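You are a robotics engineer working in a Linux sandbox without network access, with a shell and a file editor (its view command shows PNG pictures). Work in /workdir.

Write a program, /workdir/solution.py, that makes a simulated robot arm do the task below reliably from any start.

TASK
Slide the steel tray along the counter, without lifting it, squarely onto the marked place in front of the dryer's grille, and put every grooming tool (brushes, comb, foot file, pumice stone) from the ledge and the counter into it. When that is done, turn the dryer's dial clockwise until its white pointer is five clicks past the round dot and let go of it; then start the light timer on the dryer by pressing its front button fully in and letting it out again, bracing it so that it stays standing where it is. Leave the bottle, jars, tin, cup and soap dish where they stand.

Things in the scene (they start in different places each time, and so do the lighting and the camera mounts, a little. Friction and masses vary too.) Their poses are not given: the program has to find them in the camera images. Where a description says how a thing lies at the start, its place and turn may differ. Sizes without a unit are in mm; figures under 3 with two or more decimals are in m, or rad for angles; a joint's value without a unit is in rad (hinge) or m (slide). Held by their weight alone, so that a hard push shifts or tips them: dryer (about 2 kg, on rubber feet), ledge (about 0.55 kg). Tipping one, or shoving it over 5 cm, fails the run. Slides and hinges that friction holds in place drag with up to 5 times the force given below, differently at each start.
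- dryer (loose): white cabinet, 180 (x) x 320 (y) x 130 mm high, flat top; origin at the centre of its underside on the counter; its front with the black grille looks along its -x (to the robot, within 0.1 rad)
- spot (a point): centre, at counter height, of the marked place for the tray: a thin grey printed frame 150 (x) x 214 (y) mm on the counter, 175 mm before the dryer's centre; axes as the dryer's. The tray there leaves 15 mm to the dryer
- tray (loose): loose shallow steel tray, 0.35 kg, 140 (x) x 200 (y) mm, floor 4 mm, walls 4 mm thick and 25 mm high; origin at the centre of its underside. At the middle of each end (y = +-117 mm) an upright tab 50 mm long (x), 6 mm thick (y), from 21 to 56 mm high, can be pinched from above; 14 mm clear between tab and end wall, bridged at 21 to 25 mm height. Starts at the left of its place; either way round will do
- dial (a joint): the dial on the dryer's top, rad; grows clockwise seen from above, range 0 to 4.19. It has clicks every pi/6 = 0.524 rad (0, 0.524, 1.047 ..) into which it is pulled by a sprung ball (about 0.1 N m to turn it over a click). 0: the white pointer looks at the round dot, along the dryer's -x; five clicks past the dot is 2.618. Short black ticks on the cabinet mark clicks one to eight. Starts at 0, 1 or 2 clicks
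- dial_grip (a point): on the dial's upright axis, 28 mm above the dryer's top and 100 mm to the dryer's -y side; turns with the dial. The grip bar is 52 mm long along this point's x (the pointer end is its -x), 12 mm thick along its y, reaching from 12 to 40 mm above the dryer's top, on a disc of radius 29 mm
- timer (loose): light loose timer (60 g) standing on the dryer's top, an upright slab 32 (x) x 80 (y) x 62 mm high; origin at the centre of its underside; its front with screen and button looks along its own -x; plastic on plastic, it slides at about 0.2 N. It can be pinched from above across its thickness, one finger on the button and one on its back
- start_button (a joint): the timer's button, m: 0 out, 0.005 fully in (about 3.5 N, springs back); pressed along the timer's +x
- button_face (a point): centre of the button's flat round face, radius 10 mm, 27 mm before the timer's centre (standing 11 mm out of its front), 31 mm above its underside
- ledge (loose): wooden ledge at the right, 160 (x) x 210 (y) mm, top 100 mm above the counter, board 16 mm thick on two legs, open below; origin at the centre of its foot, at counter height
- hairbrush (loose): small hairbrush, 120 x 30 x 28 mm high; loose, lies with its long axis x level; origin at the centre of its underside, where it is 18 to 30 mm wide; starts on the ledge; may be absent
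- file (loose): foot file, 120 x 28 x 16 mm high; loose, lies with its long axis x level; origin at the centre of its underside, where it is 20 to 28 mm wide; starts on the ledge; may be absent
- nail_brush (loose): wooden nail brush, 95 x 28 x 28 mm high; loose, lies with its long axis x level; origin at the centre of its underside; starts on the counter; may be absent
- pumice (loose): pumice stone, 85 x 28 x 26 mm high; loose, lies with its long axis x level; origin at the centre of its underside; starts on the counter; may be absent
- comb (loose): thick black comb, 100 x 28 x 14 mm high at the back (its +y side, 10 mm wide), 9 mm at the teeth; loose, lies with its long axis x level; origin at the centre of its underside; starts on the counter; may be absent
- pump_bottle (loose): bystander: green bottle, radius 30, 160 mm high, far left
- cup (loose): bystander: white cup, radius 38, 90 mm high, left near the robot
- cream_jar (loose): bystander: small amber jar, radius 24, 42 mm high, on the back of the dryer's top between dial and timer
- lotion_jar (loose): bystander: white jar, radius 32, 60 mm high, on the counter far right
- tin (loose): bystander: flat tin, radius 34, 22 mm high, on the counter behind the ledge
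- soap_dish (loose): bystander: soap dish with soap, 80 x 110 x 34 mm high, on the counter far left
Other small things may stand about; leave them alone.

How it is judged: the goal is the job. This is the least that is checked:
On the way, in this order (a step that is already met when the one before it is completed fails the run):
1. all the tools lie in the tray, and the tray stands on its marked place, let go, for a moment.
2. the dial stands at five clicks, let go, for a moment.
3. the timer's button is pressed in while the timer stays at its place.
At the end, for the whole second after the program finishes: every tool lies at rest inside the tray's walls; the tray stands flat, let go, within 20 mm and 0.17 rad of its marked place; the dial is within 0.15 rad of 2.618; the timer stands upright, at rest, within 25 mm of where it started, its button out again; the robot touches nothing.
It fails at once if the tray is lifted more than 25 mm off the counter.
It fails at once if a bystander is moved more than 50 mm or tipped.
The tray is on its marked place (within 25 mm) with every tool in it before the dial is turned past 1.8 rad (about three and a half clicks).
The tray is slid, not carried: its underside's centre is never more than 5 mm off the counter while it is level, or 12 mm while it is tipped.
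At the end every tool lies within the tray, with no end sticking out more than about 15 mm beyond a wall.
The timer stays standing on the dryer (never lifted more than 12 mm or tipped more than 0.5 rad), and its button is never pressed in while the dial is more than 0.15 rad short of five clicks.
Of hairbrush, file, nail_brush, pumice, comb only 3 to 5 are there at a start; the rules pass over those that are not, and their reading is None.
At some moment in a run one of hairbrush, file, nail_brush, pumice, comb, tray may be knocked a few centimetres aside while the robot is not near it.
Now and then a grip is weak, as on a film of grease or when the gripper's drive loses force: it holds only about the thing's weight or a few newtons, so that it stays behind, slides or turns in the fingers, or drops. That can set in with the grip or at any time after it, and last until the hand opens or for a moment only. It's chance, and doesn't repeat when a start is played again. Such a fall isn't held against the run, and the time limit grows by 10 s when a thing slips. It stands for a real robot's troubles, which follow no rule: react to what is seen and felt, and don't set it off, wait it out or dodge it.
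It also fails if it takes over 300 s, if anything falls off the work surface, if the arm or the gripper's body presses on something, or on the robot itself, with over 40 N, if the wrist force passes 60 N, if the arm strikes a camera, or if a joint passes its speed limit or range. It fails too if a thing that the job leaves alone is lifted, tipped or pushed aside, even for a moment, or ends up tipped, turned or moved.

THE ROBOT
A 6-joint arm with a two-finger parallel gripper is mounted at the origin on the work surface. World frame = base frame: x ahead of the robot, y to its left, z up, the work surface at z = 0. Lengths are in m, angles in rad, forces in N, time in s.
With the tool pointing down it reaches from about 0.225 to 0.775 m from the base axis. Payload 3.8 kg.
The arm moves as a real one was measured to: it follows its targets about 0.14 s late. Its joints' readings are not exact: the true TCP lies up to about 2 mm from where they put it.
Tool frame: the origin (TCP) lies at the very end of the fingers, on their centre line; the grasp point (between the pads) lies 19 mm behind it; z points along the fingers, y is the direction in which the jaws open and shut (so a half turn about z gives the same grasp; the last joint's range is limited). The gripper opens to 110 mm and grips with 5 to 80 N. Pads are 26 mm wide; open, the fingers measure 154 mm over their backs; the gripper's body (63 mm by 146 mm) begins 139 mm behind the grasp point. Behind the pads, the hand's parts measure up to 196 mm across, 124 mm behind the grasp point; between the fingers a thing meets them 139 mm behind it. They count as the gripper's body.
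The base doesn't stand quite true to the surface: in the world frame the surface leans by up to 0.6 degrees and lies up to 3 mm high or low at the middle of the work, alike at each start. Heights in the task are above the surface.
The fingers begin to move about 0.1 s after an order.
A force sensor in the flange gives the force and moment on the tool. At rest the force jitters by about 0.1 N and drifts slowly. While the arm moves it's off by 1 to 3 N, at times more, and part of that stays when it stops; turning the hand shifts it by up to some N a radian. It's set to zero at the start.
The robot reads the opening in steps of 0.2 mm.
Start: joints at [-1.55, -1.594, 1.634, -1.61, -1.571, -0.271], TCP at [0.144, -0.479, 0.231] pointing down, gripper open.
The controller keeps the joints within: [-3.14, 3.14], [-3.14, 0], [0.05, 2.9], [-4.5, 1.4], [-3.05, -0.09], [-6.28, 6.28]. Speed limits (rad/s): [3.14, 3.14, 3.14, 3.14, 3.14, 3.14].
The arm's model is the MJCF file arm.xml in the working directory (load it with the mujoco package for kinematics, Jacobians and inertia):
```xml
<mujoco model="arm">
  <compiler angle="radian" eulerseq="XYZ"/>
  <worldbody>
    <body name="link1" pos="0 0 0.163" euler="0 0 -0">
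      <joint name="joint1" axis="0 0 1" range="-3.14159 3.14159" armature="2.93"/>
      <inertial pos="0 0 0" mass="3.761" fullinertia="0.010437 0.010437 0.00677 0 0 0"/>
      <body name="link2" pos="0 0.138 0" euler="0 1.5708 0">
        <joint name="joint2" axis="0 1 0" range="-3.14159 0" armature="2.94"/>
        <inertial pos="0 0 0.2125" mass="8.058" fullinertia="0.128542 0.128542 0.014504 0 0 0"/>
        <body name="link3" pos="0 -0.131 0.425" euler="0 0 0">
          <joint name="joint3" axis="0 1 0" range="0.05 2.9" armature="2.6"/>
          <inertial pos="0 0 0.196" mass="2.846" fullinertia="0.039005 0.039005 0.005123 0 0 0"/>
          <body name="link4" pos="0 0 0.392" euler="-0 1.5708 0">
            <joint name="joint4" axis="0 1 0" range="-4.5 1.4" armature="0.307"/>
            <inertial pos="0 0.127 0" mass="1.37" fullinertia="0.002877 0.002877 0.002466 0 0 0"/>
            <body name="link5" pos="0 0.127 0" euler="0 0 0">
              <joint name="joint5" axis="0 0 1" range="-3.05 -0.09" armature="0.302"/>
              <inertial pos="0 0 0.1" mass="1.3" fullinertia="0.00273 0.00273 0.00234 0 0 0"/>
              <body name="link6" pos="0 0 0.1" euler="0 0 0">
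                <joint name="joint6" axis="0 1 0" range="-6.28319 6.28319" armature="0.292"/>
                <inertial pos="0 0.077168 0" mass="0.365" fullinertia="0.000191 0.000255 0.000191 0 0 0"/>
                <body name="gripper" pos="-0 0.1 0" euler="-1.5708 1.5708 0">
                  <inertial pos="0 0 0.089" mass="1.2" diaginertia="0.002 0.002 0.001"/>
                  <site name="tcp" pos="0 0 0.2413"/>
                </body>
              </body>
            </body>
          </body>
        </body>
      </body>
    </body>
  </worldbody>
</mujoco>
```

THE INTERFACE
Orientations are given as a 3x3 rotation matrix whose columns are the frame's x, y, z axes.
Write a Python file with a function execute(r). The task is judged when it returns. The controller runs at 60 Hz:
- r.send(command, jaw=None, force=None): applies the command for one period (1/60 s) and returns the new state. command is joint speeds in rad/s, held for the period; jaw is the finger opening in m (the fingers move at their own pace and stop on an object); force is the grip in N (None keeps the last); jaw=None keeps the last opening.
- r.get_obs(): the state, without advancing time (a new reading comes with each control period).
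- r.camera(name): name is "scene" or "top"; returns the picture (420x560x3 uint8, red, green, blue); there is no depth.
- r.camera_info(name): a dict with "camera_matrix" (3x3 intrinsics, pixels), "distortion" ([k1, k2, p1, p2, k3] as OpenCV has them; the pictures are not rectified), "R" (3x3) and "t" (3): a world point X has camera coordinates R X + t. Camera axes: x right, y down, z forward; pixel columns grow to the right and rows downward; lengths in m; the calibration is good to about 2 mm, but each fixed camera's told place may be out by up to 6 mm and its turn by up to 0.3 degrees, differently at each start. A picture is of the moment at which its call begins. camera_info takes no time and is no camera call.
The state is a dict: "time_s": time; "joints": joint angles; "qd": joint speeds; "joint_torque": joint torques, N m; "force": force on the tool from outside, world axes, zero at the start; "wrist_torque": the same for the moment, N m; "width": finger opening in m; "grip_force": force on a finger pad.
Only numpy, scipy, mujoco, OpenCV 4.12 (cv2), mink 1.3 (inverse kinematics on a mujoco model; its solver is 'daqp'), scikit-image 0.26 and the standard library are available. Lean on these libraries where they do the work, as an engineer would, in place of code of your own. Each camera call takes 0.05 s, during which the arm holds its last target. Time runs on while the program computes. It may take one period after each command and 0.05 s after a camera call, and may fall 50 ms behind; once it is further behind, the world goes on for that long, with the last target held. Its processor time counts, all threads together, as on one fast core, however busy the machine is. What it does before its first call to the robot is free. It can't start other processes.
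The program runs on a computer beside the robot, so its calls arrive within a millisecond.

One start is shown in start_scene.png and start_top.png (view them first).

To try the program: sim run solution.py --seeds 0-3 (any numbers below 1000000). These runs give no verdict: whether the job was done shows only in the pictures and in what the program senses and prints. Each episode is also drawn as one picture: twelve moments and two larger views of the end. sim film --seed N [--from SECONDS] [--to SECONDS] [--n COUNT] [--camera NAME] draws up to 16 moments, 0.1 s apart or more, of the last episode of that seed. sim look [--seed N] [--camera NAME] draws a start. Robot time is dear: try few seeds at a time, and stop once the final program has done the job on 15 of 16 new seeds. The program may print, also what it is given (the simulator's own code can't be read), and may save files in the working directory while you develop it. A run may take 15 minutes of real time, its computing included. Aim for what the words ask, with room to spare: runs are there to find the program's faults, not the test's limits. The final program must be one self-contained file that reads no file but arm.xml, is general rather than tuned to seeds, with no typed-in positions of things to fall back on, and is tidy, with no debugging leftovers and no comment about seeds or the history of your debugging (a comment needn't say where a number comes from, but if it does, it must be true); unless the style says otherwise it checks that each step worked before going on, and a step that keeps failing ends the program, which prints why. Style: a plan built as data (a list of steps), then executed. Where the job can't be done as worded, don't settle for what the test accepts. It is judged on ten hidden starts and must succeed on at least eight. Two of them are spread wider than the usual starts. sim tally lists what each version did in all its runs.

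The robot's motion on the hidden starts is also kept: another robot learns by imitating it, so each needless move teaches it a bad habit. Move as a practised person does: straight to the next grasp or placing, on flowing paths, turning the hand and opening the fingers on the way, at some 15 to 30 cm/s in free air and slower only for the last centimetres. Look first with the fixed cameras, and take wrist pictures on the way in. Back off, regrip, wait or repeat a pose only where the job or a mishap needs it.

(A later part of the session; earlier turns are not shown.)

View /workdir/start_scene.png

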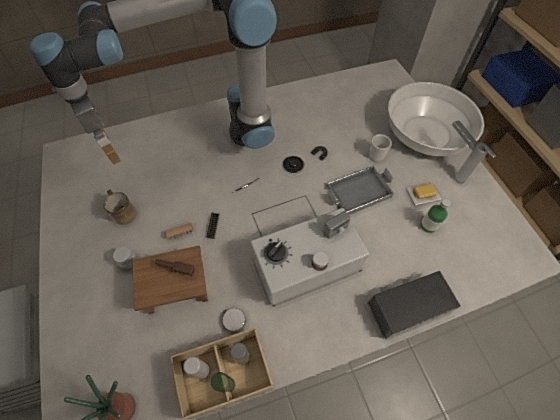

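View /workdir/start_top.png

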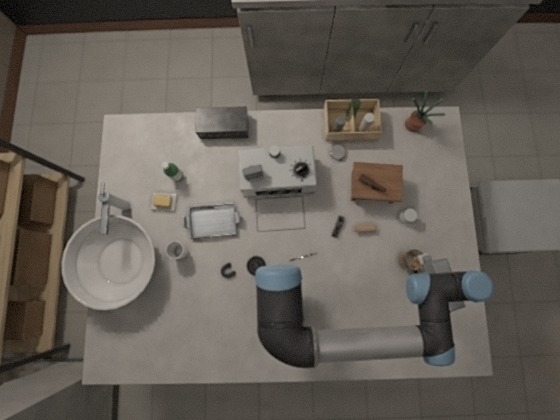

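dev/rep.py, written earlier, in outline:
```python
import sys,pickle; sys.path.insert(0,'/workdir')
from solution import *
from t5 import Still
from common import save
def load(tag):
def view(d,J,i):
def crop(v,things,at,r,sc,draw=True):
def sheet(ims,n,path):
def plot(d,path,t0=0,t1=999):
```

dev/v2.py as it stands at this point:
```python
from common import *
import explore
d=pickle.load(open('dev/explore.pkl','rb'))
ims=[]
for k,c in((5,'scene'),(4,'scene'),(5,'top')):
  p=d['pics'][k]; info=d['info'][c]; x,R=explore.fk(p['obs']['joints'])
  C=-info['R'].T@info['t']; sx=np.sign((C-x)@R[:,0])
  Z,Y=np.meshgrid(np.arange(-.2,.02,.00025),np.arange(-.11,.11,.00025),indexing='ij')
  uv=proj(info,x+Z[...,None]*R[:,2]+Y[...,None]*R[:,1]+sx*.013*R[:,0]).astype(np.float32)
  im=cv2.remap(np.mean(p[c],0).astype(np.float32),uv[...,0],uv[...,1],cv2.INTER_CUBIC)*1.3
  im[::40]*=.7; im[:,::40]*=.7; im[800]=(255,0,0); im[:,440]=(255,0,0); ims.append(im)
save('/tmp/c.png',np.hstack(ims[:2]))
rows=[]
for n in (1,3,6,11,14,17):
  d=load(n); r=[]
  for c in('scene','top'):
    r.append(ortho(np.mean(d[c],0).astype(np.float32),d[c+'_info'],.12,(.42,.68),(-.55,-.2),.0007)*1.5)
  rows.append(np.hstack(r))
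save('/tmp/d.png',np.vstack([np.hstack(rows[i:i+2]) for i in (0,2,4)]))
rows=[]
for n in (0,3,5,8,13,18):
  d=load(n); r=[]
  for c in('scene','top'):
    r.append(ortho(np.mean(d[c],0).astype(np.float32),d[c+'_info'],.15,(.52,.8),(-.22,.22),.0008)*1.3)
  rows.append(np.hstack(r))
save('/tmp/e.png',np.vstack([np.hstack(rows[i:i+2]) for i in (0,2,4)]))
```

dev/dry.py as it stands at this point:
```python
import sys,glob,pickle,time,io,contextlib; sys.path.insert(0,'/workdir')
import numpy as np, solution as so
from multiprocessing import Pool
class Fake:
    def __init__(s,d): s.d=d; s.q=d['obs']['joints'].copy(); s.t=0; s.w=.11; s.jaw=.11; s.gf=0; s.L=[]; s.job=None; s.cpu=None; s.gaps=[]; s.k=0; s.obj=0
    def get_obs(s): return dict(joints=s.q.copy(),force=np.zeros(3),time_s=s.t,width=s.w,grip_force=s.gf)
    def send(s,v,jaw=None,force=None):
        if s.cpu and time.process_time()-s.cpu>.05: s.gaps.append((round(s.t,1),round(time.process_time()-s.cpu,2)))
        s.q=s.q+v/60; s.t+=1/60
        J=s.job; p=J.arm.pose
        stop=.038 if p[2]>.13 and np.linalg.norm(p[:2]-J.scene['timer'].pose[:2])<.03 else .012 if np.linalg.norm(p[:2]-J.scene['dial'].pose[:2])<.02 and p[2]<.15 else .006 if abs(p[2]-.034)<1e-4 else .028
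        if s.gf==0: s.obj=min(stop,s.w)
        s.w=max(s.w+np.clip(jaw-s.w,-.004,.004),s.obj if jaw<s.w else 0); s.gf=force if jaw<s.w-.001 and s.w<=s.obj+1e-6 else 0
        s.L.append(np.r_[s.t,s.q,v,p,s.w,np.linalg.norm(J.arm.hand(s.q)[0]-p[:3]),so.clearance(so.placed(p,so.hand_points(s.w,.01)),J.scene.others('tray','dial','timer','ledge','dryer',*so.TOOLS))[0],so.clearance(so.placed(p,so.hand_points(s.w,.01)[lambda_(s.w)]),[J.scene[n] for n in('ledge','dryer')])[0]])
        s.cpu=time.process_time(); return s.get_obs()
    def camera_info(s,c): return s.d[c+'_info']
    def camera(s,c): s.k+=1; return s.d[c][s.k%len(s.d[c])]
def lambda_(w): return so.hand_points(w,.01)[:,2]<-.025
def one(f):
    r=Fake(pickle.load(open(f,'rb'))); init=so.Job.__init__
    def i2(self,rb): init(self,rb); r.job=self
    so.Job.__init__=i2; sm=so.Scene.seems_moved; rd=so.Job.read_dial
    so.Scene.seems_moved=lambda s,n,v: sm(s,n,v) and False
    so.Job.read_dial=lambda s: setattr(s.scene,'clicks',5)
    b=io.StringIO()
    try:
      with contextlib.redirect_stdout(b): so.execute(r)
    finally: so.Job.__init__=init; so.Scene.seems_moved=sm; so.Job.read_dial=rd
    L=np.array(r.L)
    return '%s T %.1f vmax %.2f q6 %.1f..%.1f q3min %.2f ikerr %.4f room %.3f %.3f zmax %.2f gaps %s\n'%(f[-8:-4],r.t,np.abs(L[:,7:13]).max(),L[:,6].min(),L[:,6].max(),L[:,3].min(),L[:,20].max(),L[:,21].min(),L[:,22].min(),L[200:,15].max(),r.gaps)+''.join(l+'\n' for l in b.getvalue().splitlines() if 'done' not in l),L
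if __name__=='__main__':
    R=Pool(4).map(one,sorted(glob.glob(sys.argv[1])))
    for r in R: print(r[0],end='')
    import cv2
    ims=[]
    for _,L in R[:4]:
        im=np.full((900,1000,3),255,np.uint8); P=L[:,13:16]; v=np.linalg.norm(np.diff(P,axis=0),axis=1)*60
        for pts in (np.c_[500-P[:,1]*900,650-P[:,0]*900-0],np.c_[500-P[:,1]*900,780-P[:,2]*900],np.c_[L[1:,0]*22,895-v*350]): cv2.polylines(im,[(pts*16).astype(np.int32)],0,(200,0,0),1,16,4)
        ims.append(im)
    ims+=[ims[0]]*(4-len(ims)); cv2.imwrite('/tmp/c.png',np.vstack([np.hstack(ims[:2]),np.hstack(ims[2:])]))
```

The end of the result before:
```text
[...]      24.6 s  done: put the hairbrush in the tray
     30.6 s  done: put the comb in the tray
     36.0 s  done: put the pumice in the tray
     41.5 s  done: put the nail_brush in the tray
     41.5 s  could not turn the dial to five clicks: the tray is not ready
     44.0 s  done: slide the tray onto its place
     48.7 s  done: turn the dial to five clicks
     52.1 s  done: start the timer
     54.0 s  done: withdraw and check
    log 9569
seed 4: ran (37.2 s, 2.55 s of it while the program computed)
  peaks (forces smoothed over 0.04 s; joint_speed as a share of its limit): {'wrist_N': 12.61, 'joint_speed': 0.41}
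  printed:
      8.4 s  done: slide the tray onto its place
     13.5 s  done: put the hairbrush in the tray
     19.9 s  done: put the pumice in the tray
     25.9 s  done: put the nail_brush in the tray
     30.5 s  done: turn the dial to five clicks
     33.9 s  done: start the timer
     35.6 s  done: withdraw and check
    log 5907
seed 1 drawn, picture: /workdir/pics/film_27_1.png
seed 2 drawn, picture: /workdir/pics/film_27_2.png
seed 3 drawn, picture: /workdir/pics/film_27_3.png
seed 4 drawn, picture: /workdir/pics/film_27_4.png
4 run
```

```bash
cd /workdir; sed -i 's/stop=.038 if/stop=.037 if/' dev/dry.py; cat > dev/ends.py <<'E'
from rep import *
ims=[]
for tag in sys.argv[1:]:
    d,J=load(tag); J.arm.state=d['endobs']
    for c in('scene','top'):
        v=View(J.cameras[c],d['end'][c].astype(np.float32),[]); a=crop(v,[],J.scene.spot.to_world([.09,0,.05]),55,4,False); cv2.putText(a,tag,(3,15),0,.6,(255,0,0)); ims.append(a)
sheet(ims,4,'/tmp/e.png')
E
python dev/ends.py 6010 4347 9569 5907; for t in 6010 4347 5907 9569; do echo $t; python dev/rep.py $t; cp /tmp/d.png /tmp/d$t.png; cp /tmp/c.png /tmp/c$t.png; done
```

View /tmp/e.png

View /tmp/c9569.png

View /tmp/d4347.png

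View /tmp/d6010.png

```text
6010
6.7 tray       nv1       share 0.62 gain 7409 vis 1.00 d [ 0.1  0.2 -0.6]
10.1 tray       nv2       share 0.32 gain 2191 vis 0.61 d [  1.6  -0.1 -15.6]
11.5 hairbrush  nv1       share 0.57 gain 452 vis 0.80 d [ 0.7  3.5 24.7]
12.5 tray       nv2       share 0.37 gain 3718 vis 0.99 d [  1.7   0.3 -15. ]
14.3 tray       nv1       share 0.24 gain 1380 vis 0.46 d [  3.4  -0.5 -18.3]
15.9 comb       nv1       share 0.67 gain 1135 vis 0.98 d [ 0.4 -0.   2. ]
17.1 tray       nv2       share 0.33 gain 2957 vis 0.93 d [  1.8   0.6 -13. ]
17.1 hairbrush  nv2       share 0.66 gain 962 vis 0.90 d [-1.2 -0.4 27.5]
18.9 tray       nv2       share 0.34 gain 3061 vis 0.93 d [  1.8   0.6 -14.1]
18.9 hairbrush  nv2       share 0.66 gain 965 vis 0.90 d [-1.  -0.3 27.9]
20.2 tray       nv1       share 0.29 gain 1555 vis 0.43 d [  4.   -0.2 -14.9]
23.8 tray       nv2       share 0.38 gain 3366 vis 0.93 d [  1.7   0.4 -12.7]
23.8 hairbrush  nv2       share 0.60 gain 641 vis 0.90 d [ -2.5  -2.6 -32.2]
23.8 comb       nv2       share 0.63 gain 1233 vis 1.00 d [3.6 1.6 9.2]
25.7 tray       nv1       share 0.30 gain 1373 vis 0.41 d [  5.   -0.2 -11. ]
28.5 nail_brush nv1       share 0.60 gain 1124 vis 0.76 d [ 0.  -0.1 -0.5]
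29.5 tray       nv2       share 0.34 gain 2396 vis 0.85 d [  1.7   0.9 -12.8]
29.5 hairbrush  nv2       share 0.60 gain 495 vis 0.90 d [ -1.9  -1.9 -27.6]
29.5 comb       nv2       share 0.57 gain 517 vis 1.00 d [ 5.1  4.8 56.4]
29.5 pumice     nv2       share 0.32 gain 204 vis 1.00 d [ 2.   0.  -1.8]
31.3 tray       nv1       share 0.24 gain 935 vis 0.37 d [  2.9   1.5 -22. ]
34.5 tray       nv2       share 0.64 gain 1699 vis 0.84 d [ -3.3   4.5 -38.5]
34.5 hairbrush  nv2       share 0.56 gain 158 vis 0.90 d [-1.3 -2.3  2.4]
34.5 comb       nv2       share 0.71 gain 285 vis 1.00 d [ 1.2  2.7 22.1]
34.5 pumice     nv2       share 0.26 gain 78 vis 1.00 d [  0.    2.2 -20.5]
34.5 nail_brush nv2       share 0.59 gain 799 vis 1.00 d [-0.   1.1  1.6]
43.3 tray       nv2       share 0.46 gain 3332 vis 0.93 d [  0.5   1.1 -22.3]
43.3 hairbrush  nv2       share 0.54 gain 531 vis 0.90 d [ -2.   -2.4 -26.6]
43.3 comb       nv2       share 0.54 gain 649 vis 1.00 d [ 4.1  3.5 41.9]
43.3 pumice     nv2       share 0.13 gain 98 vis 1.00 d [ 3.6  3.2 95.3]
43.3 nail_brush nv2       share 0.56 gain 778 vis 1.00 d [0.1 1.  0.7]
4347
5.8 tray       nv1       share 0.56 gain 4157 vis 0.97 d [0.6 0.  1. ]
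9.6 tray       nv2       share 0.46 gain 1087 vis 0.55 d [0. 0. 0.]
10.5 file       nv1       share 0.46 gain 893 vis 0.99 d [ 0.8  0.2 -3.7]
11.3 tray       nv2       share 0.55 gain 5592 vis 0.99 d [ -0.1   0.2 -12.1]
12.7 tray       nv1       share 0.62 gain 2947 vis 0.43 d [ 2.1 -0.7 -2.1]
15.4 hairbrush  nv1       share 0.44 gain 618 vis 0.91 d [0. 0. 0.]
16.4 tray       nv2       share 0.53 gain 5048 vis 0.95 d [  0.    0.2 -11.7]
16.4 file       nv2       share 0.50 gain 769 vis 0.92 d [-1.6  1.4 -4.6]
18.1 tray       nv1       share 0.59 gain 2712 vis 0.38 d [ 2.1 -1.4 -3.7]
21.0 comb       nv1       share 0.68 gain 1485 vis 0.99 d [-0.1  0.1  3.5]
21.9 tray       nv2       share 0.55 gain 4942 vis 0.89 d [  0.2   0.  -13.1]
21.9 file       nv2       share 0.55 gain 685 vis 0.90 d [-1.6  1.  -9.8]
21.9 hairbrush  nv2       share 0.20 gain 120 vis 0.86 d [ 2.1  0.5 48. ]
24.8 tray       nv2       share 0.59 gain 4175 vis 0.54 d [  0.9   0.2 -11.3]
26.6 comb       nv1       share 0.69 gain 1377 vis 0.99 d [ -0.6   0.5 -16.3]
27.3 tray       nv2       share 0.55 gain 4957 vis 0.89 d [  0.2   0.  -13.3]
27.3 file       nv2       share 0.56 gain 697 vis 0.90 d [ -1.6   0.9 -10.8]
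27.3 hairbrush  nv2       share 0.22 gain 130 vis 0.86 d [ 2.2  0.5 45.4]
29.8 tray       nv1       None
32.8 pumice     nv1       share 0.53 gain 542 vis 0.87 d [ 0.8 -0.3 28.6]
33.7 tray       nv2       share 0.58 gain 5044 vis 0.89 d [  0.3   0.3 -14.1]
33.7 file       nv2       share 0.56 gain 712 vis 0.90 d [-1.5  0.9 -8.6]
33.7 hairbrush  nv2       share 0.21 gain 126 vis 0.86 d [ 2.4  0.5 49.3]
33.7 comb       nv2       share 0.69 gain 1418 vis 1.00 d [-0.4 -0.7  5.2]
35.6 tray       nv1       share 0.59 gain 2432 vis 0.41 d [ 1.8 -0.4  0.4]
38.4 nail_brush nv1       share 0.52 gain 1085 vis 0.96 d [0.  0.  0.1]
39.5 tray       nv2       share 0.46 gain 2657 vis 0.89 d [ 0.1  1.3 -7.6]
39.5 file       nv2       share 0.63 gain 574 vis 0.88 d [-2.6  0.9 28.6]
39.5 hairbrush  nv2       share 0.18 gain 76 vis 0.86 d [ 1.8 -0.3 17.8]
39.5 comb       nv2       share 0.44 gain 317 vis 0.96 d [-0.2 -0.7 16.2]
39.5 pumice     nv2       share 0.37 gain 133 vis 0.93 d [-0.6  2.3 31.3]
41.2 tray       nv1       share 0.52 gain 1571 vis 0.48 d [  1.6  -0.5 -13.5]
44.5 tray       nv2       share 0.65 gain 1469 vis 0.69 d [ -0.    1.6 -20.5]
44.5 file       nv2       share 0.73 gain 402 vis 0.88 d [-0.5  0.9 -6.5]
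44.5 hairbrush  nv2       share 0.16 gain 16 vis 0.68 d [ 7.5  1.6 83.7]
44.5 comb       nv2       share 0.36 gain 90 vis 0.90 d [ -2.7   3.3 -61. ]
44.5 pumice     nv2       share 0.57 gain 163 vis 0.93 d [-1.9  3.   3.1]
44.5 nail_brush nv2       share 0.47 gain 236 vis 0.89 d [  0.5   2.6 -16.4]
52.6 tray       nv2       share 0.54 gain 3050 vis 0.87 d [ 0.1  2.  -8.2]
52.6 file       nv2       share 0.68 gain 661 vis 0.88 d [-1.3  0.7  5.5]
52.6 hairbrush  nv2       share 0.20 gain 105 vis 0.86 d [ 1.3  0.2 40.2]
52.6 comb       nv2       share 0.09 gain 28 vis 0.90 d [ -5.2   2.  -33.3]
52.6 pumice     nv2       share 0.42 gain 159 vis 0.93 d [-1.1  2.9 19.3]
52.6 nail_brush nv2       share 0.32 gain 198 vis 0.89 d [ 0.7  1.2 -1.4]
5907
5.3 tray       nv1       share 0.53 gain 2994 vis 1.00 d [0.1 0.1 4.3]
8.4 tray       nv2       share 0.35 gain 1957 vis 0.56 d [ 1.6 -0.5 11.7]
9.6 hairbrush  nv1       share 0.33 gain 568 vis 1.00 d [0. 0. 0.]
10.6 tray       nv2       share 0.31 gain 2810 vis 0.98 d [ 0.7 -0.8 -1.7]
12.3 tray       nv1       share 0.38 gain 1554 vis 0.36 d [ 1.9 -0.5 -8. ]
15.5 pumice     nv1       share 0.64 gain 897 vis 0.90 d [ -1.2   1.5 -48.8]
16.4 tray       nv2       share 0.44 gain 3766 vis 0.91 d [-0.6 -0.1 -9.4]
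16.4 hairbrush  nv2       share 0.72 gain 1174 vis 0.88 d [  3.    0.3 -10.4]
18.7 tray       nv1       share 0.45 gain 1964 vis 0.41 d [ 1.2 -0.6 -8.4]
21.6 nail_brush nv1       share 0.58 gain 1045 vis 0.98 d [ 0.2 -0.  -2.1]
22.6 tray       nv2       share 0.46 gain 3148 vis 0.91 d [-1.2 -0.2 -1.7]
22.6 hairbrush  nv2       share 0.73 gain 859 vis 0.88 d [ 3.   0.  -1.1]
22.6 pumice     nv2       share 0.53 gain 358 vis 1.00 d [ -0.    0.7 -21.7]
24.7 tray       nv1       share 0.37 gain 1334 vis 0.37 d [  0.3  -0.3 -12.6]
27.9 tray       nv2       share 0.50 gain 1250 vis 0.91 d [-2.2  0.8 15.1]
27.9 hairbrush  nv2       share 0.76 gain 476 vis 0.88 d [  7.5  -1.4 -22.9]
27.9 pumice     nv2       share 0.26 gain 49 vis 1.00 d [ -5.7  -2.1 -72.9]
27.9 nail_brush nv2       share 0.71 gain 408 vis 1.00 d [ 2.  -1.4  1.6]
35.6 tray       nv2       share 0.46 gain 3112 vis 0.91 d [ 0.3 -0.4 -8. ]
35.6 hairbrush  nv2       share 0.69 gain 1117 vis 0.88 d [ 7.5 -0.2 -0.6]
35.6 pumice     nv2       share 0.38 gain 259 vis 1.00 d [-0.5  0.5  0.3]
35.6 nail_brush nv2       share 0.63 gain 779 vis 1.00 d [ 1.5 -0.4  2.3]
9569
6.4 tray       nv1       share 0.67 gain 5318 vis 0.91 d [0.9 0.4 1.9]
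9.4 tray       nv2       share 0.46 gain 2815 vis 0.57 d [ 1.7 -0.9 -2. ]
10.5 file       nv1       share 0.55 gain 937 vis 0.88 d [0.2 0.2 0.7]
11.3 tray       nv2       share 0.46 gain 4210 vis 0.99 d [ 1.8 -0.6 -6.2]
12.9 tray       nv1       share 0.59 gain 2764 vis 0.47 d [ 4.  -1.1 -8.4]
15.7 hairbrush  nv1 MOVED share 0.24 gain 187 vis 0.91 d [ -2.6   3.3 -12.6]
18.6 tray       nv2       share 0.44 gain 3480 vis 0.76 d [ 1.7 -0.3 -5.1]
20.7 hairbrush  nv1       share 0.30 gain 274 vis 1.00 d [ -0.7   2.7 -22.3]
21.7 tray       nv2       share 0.46 gain 4023 vis 0.93 d [ 1.7 -0.7 -8.4]
21.7 file       nv2       share 0.46 gain 641 vis 0.89 d [ -0.9   1.6 -11. ]
23.4 tray       nv1       share 0.55 gain 2751 vis 0.41 d [  3.2  -1.6 -13.1]
26.4 comb       nv1       share 0.64 gain 1090 vis 0.90 d [  1.8   3.3 -31.4]
27.1 tray       nv2       share 0.45 gain 3583 vis 0.86 d [ 1.9 -0.3 -1.6]
27.1 file       nv2       share 0.50 gain 553 vis 0.89 d [ -1.    1.  -10.4]
27.1 hairbrush  nv2       share 0.21 gain 132 vis 0.86 d [ 5.9  1.8 27.3]
29.4 tray       nv1       share 0.43 gain 1614 vis 0.36 d [ 1.9 -0.1 -1.1]
32.1 pumice     nv1       share 0.56 gain 600 vis 0.73 d [-1.  -0.5 57.1]
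33.0 tray       nv2       share 0.50 gain 3760 vis 0.86 d [ 2.  -0.4  0.3]
33.0 file       nv2       share 0.50 gain 558 vis 0.89 d [ -0.9   1.  -11.2]
33.0 hairbrush  nv2       share 0.21 gain 132 vis 0.86 d [ 6.3  1.8 32.3]
33.0 comb       nv2       share 0.71 gain 1553 vis 1.00 d [ 3.8 -1.9  2.5]
34.8 tray       nv1       share 0.27 gain 810 vis 0.33 d [  2.9   0.9 -10.5]
37.1 nail_brush nv1       share 0.31 gain 400 vis 0.94 d [  0.1   0.3 -24.9]
38.3 tray       nv2 MOVED share 0.15 gain 1033 vis 0.86 d [-2.4  0.7 13.5]
38.3 file       nv2       share 0.41 gain 412 vis 0.89 d [-1.  -4.1 74.4]
38.3 hairbrush  nv2       share 0.12 gain 75 vis 0.89 d [ 3.7 -3.4 74.4]
38.3 comb       nv2       share 0.51 gain 628 vis 0.95 d [ 6.2 -5.3 45.7]
38.3 pumice     nv2       share 0.43 gain 356 vis 0.94 d [-0.8 -0.2  9.9]
40.3 tray       nv1       share 0.43 gain 1630 vis 0.34 d [-0.   0.2 -3.9]
41.8 tray       nv1       None
44.0 tray       nv2       share 0.44 gain 922 vis 0.32 d [ 0.5  0.7 25.2]
46.1 tray       nv2       share 0.52 gain 1143 vis 0.77 d [0.4 0.6 2.3]
46.1 file       nv2       share 0.23 gain 95 vis 0.89 d [ -2.4  -7.5 129.7]
46.1 hairbrush  nv2       share 0.07 gain 12 vis 0.85 d [ 3.  -0.6 49.9]
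46.1 comb       nv2       share 0.31 gain 56 vis 0.91 d [ 6.  -4.9  0.8]
46.1 pumice     nv2       share 0.49 gain 150 vis 0.96 d [-1.  -3.  42.6]
46.1 nail_brush nv2       share 0.33 gain 278 vis 0.90 d [-1.1 -1.8 11.6]
54.0 tray       nv2       share 0.58 gain 3525 vis 0.84 d [-0.4  0.3  0.7]
54.0 file       nv2       share 0.14 gain 124 vis 0.89 d [-1.5 -2.5 68.2]
54.0 hairbrush  nv2 MOVED share 0.04 gain 23 vis 0.86 d [3.400e+00 1.000e-01 1.389e+02]
54.0 comb       nv2       share 0.16 gain 56 vis 0.91 d [ 2.4 -0.9 24.6]
54.0 pumice     nv2       share 0.40 gain 290 vis 0.96 d [-0.8 -1.9 27.4]
54.0 nail_brush nv2       share 0.30 gain 255 vis 0.90 d [-1.1 -1.9 15.1]
```

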